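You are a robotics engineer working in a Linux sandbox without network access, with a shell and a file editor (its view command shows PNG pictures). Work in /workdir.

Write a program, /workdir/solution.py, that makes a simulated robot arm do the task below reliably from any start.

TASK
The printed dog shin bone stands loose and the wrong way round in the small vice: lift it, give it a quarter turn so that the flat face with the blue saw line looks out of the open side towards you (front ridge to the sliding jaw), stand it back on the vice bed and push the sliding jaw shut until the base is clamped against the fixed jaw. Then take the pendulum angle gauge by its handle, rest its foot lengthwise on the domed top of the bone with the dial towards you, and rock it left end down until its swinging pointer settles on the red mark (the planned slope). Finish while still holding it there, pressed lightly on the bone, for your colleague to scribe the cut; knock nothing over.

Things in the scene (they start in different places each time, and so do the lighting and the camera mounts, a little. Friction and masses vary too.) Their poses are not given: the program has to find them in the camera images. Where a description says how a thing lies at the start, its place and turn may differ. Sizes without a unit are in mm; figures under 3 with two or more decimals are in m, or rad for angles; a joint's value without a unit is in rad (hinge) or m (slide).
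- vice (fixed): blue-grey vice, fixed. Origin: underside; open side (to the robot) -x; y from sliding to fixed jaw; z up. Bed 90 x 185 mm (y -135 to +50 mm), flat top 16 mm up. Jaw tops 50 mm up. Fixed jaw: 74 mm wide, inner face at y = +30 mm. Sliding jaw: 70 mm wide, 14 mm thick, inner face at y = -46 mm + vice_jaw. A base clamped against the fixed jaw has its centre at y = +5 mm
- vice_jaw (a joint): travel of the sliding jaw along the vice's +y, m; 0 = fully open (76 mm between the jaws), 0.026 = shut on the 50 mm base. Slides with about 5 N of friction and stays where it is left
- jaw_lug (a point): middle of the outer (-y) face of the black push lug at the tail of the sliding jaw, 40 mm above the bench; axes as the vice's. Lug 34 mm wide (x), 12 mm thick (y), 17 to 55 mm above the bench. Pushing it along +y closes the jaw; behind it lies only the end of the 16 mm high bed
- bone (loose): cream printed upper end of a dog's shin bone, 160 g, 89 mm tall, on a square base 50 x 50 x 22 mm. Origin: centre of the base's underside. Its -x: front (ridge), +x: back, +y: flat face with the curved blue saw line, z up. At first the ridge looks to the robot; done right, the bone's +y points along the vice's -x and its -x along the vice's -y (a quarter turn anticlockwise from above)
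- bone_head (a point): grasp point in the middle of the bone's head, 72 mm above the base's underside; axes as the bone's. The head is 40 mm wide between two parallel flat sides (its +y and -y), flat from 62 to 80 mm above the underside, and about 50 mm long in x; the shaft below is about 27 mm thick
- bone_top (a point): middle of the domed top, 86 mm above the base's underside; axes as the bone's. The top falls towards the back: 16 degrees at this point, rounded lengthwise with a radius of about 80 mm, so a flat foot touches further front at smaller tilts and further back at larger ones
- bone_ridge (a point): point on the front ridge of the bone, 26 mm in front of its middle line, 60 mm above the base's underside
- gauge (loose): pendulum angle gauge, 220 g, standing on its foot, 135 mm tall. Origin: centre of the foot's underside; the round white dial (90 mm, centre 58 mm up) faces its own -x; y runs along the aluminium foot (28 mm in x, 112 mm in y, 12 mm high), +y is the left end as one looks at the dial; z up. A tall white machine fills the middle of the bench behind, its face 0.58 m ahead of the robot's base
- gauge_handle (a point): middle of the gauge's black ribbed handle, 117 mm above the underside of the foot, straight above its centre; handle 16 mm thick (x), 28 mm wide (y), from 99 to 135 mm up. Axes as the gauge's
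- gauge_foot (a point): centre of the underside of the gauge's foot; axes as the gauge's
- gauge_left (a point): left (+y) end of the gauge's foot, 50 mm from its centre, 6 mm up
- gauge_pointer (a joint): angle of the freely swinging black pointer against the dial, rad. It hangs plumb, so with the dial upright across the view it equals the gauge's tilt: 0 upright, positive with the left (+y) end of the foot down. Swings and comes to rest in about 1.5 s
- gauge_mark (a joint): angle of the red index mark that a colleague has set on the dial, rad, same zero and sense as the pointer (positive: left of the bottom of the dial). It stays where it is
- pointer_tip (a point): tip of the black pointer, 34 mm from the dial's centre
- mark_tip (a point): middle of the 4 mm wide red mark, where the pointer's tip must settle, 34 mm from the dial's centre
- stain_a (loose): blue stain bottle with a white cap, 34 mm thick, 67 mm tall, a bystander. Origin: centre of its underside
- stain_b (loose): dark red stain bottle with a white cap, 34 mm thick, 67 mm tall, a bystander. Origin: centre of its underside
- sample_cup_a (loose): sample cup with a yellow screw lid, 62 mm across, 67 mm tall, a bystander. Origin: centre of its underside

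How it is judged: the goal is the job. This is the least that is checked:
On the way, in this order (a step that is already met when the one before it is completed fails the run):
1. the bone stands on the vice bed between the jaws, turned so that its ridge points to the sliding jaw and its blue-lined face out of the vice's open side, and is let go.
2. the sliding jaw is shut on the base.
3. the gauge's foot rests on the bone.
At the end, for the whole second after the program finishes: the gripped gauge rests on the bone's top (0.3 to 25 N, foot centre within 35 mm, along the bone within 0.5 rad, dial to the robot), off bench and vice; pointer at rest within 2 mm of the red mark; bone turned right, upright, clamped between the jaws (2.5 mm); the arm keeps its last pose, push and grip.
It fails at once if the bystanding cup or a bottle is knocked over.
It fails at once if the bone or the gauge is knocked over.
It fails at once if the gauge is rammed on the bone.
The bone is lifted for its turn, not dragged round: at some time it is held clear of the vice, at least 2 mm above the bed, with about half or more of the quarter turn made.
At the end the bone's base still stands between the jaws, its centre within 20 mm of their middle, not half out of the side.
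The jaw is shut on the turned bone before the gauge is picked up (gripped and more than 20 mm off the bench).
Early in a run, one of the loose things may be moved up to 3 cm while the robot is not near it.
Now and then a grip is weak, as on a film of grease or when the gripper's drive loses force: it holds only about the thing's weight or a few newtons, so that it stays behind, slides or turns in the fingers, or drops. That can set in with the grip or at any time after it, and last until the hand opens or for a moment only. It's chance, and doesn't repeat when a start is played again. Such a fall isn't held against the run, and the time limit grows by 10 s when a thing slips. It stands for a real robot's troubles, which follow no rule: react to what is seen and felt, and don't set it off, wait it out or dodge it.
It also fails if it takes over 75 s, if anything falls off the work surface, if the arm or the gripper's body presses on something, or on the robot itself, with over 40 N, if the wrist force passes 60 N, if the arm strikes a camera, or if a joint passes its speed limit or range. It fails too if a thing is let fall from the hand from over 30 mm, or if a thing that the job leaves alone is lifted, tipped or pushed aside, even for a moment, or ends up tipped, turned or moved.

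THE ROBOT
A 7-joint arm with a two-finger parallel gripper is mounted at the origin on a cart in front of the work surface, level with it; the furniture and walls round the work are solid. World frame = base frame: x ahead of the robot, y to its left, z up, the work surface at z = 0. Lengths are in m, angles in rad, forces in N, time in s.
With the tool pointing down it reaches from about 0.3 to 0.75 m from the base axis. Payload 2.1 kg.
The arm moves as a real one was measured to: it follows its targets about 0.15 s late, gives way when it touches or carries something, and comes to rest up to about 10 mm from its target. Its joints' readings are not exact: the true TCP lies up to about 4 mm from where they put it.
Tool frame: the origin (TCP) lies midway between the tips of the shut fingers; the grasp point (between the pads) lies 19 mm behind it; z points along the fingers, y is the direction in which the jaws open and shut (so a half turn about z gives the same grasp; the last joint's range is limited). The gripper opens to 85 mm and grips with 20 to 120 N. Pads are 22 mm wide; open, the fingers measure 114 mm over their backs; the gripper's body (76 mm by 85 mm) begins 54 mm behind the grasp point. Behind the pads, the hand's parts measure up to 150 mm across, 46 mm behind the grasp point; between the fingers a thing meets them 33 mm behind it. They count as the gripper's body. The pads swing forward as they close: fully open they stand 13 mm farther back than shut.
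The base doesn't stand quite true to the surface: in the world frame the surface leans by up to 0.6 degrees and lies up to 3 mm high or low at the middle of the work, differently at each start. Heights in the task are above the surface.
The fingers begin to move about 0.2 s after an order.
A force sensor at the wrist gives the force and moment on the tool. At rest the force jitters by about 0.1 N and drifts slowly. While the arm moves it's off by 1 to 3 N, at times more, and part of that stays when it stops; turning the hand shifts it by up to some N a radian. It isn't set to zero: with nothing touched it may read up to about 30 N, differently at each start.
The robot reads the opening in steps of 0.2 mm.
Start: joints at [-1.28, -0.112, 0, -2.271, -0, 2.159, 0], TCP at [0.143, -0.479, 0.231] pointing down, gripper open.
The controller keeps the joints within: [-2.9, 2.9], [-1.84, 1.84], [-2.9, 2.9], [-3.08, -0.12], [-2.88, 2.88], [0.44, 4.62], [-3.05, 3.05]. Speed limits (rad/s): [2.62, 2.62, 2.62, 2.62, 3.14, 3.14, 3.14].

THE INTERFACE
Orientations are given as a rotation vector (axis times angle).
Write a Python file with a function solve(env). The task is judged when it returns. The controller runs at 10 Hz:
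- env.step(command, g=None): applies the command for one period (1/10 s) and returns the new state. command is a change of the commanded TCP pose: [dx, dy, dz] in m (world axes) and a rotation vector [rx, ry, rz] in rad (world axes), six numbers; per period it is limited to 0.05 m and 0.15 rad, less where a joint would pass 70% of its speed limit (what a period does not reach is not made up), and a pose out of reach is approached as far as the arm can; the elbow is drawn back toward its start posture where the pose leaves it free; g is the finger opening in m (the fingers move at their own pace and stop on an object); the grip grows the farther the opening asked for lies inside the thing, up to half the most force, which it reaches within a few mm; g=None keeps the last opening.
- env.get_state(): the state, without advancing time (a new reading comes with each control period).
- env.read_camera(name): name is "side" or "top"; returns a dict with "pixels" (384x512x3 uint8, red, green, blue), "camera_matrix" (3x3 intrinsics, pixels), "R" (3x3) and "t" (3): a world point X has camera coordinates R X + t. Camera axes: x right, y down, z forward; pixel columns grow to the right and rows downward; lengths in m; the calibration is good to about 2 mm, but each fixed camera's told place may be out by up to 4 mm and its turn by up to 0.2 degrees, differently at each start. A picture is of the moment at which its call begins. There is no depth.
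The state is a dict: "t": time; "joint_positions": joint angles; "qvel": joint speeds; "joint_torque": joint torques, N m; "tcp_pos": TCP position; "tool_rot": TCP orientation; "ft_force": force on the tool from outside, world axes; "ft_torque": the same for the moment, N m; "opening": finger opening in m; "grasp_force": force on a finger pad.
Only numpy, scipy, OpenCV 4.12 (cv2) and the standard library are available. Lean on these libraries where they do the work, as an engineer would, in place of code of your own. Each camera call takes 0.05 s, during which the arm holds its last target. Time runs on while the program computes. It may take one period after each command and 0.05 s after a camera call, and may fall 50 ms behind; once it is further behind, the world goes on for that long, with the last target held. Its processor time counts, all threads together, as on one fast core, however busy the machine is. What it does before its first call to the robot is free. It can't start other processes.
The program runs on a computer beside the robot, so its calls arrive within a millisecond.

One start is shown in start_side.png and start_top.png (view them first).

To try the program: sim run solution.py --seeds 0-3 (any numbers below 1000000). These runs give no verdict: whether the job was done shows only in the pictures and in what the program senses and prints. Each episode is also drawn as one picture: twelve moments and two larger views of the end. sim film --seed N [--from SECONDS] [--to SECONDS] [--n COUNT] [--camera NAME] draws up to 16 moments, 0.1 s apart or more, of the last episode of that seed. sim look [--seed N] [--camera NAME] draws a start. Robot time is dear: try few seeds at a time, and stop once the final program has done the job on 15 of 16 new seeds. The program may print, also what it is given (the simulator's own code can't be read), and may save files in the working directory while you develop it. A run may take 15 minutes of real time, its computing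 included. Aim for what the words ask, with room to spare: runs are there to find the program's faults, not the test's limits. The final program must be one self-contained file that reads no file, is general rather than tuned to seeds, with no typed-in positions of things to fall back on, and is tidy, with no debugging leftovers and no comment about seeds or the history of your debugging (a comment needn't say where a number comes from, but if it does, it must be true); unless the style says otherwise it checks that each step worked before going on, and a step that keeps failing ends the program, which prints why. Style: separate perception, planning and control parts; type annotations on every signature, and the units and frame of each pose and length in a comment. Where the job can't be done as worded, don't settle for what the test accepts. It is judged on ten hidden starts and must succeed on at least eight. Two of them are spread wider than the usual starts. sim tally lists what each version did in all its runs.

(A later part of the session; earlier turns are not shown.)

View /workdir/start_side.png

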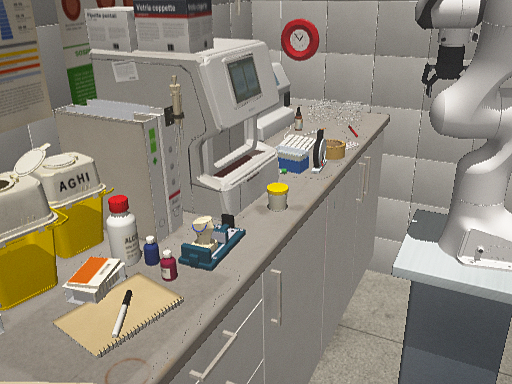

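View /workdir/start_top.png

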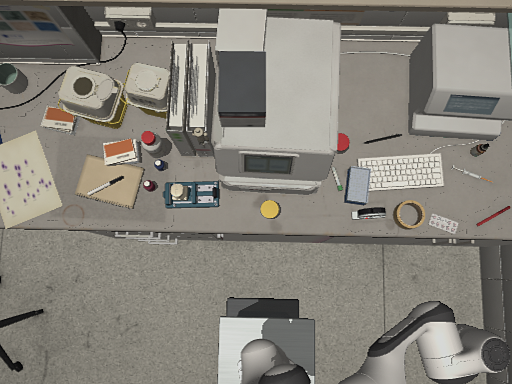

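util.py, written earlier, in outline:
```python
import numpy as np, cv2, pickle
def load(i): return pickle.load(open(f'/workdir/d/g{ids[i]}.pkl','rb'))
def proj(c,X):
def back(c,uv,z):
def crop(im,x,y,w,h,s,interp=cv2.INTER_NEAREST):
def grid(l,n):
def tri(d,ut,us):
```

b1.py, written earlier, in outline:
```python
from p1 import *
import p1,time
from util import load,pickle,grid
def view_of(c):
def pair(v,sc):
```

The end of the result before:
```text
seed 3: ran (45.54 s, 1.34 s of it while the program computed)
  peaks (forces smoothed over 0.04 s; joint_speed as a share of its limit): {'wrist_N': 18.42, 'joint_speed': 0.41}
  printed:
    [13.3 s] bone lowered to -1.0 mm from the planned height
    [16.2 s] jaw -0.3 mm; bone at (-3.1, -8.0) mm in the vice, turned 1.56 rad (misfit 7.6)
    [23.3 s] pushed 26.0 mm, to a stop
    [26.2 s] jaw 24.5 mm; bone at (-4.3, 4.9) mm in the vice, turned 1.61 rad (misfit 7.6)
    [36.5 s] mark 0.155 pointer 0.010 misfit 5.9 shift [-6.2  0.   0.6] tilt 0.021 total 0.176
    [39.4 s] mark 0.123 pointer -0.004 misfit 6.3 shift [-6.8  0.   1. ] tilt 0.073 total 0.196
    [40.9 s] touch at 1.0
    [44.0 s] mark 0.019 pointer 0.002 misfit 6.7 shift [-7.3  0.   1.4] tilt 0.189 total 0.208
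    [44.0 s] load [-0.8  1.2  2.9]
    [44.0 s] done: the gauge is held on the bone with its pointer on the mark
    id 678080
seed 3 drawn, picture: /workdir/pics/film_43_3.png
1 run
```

```bash
cd /workdir; cat > pl.py <<'E'
import sys
from util import *
from scipy.spatial.transform import Rotation as Ro
a=sys.argv[1];i=ids[int(a)] if len(a)<3 else a
log,pics=pickle.load(open(f'd/r{i}.pkl','rb'))
t0,t1=(float(sys.argv[2]),float(sys.argv[3])) if len(sys.argv)>2 else(0,99)
C=np.cumsum([l[0][:3] for l in log],0)+pics[0][1]['tcp_pos']
k=[j for j,l in enumerate(log) if t0<=l[2]['t']<=t1];g=lambda n:np.array([log[j][2][n] for j in k]);t=g('t')
X=g('tcp_pos');R=(Ro.from_rotvec(g('tool_rot'))*Ro.from_euler('x',np.pi)).as_rotvec()
plot(t,[('x',np.c_[X[:,0],C[k,0]]*1e3),('y',np.c_[X[:,1],C[k,1]]*1e3),('z',np.c_[X[:,2],C[k,2]]*1e3),('rot',R[:,:2]),('F',g('ft_force')-log[0][2]['ft_force']),('T',g('ft_torque')),('open',g('opening')*1e3),('gf',g('grasp_force'))],'z.png',H=160)
E
python3 pl.py 3
```

View /workdir/z.png

View /workdir/pics/film_43_3.png

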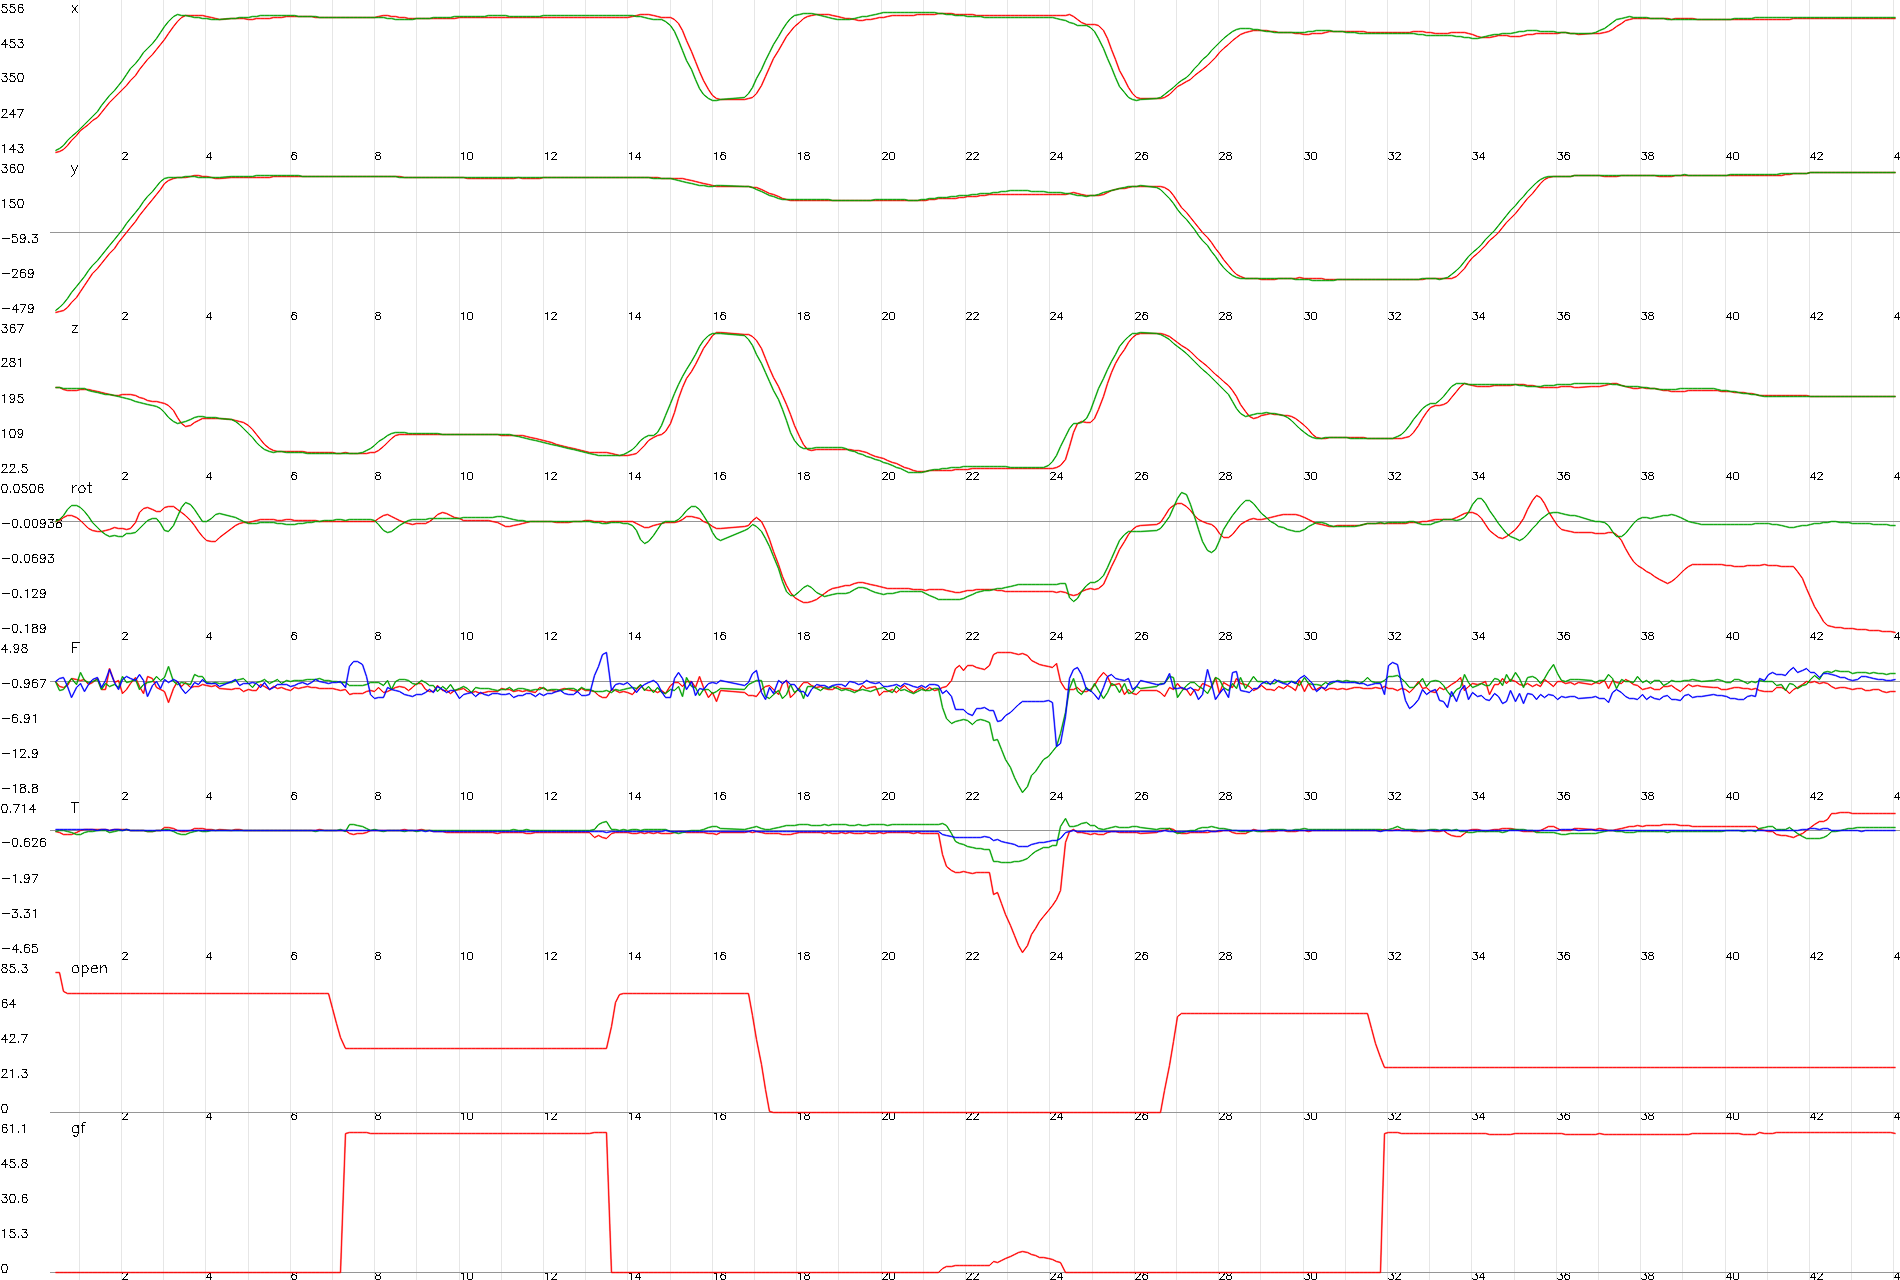

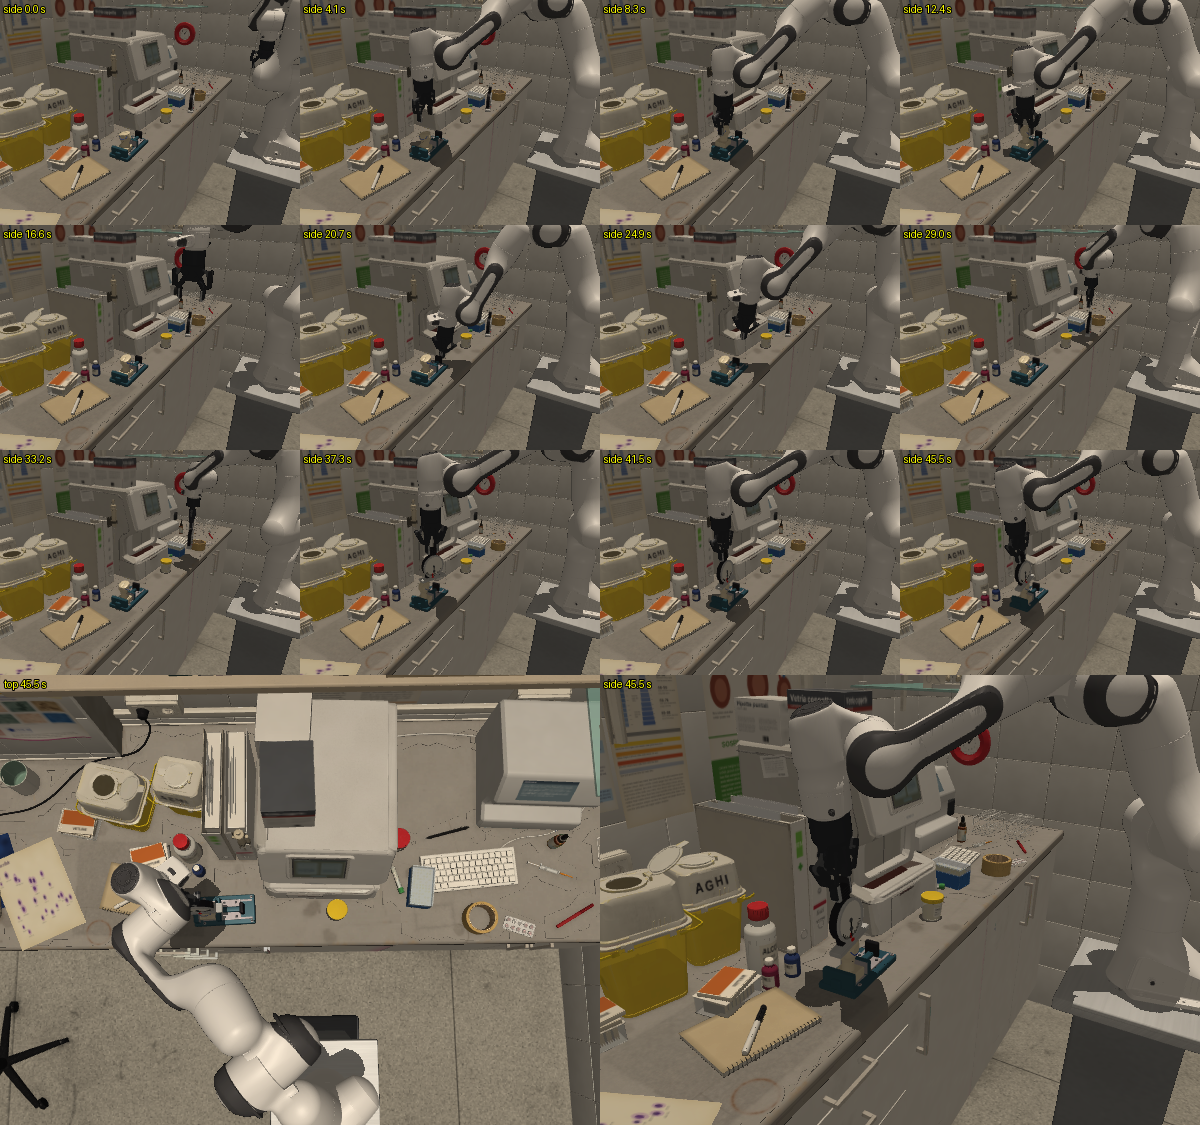

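```bash
cd /workdir; cat > b2.py <<'E'
from b1 import *
from util import crop,ids
log,pics=pickle.load(open(f'd/r{ids[3]}.pkl','rb'));_,p1_=pickle.load(open('d/ex1.pkl','rb'))
L=[]
sel=[(s,c) for n,s,c in pics if n=='side'][2:3]+[(s,c) for n,s,c in pics if n=='top'][1:2]+[(p[1],p[2]) for p in p1_ if p[0] in('low','bl')]+[(p[1],p[3]) for p in p1_ if p[0] in('low','bl')]
for s,c in sel:
    v=view_of(c);T=pose(s['tcp_pos'],s['tool_rot']);q=v.project(apply(T,(0,0,-.17)));x0,y0=int(q[0]-60),int(q[1]-75)
    im=crop(v.pixels,x0,y0,120,150,5,cv2.INTER_CUBIC)
    for u in v.project(apply(T,hand_points(s['opening']))):cv2.circle(im,tuple(((u-(x0,y0)+.5)*5).astype(int).tolist()),1,(0,255,0))
    for b in(.2,.22,.24,.26):
      for r in(.07,.09):
        u=v.project(apply(T,(r*.707,r*.707,-b)));cv2.circle(im,tuple(((u-(x0,y0)+.5)*5).astype(int).tolist()),3,(0,0,255),-1)
    L.append(im)
cv2.imwrite('z.png',grid(L,3))
def fk(q):
    T=np.eye(4)
    for (a,d,al),t in zip([(0,.333,0),(0,0,-1),(0,.316,1),(.0825,0,1),(-.0825,.384,-1),(0,0,1),(.088,0,1),(0,.107,0)],[*q,0]):
        T=T@pose(rotvec=(al*np.pi/2,0,0))@pose((a,0,0))@pose((0,0,d),(0,0,t))
    return T
s=log[5][2];print(np.linalg.inv(fk(s['joint_positions']))@pose(s['tcp_pos'],s['tool_rot']))
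E
python3 b2.py
```

View /workdir/z.png

```text
Traceback (most recent call last):
  File "/workdir/b2.py", line 9, in <module>
    for u in v.project(apply(T,hand_points(s['opening']))):cv2.circle(im,tuple(((u-(x0,y0)+.5)*5).astype(int).tolist()),1,(0,255,0))
                               ^^^^^^^^^^^
NameError: name 'hand_points' is not defined
```

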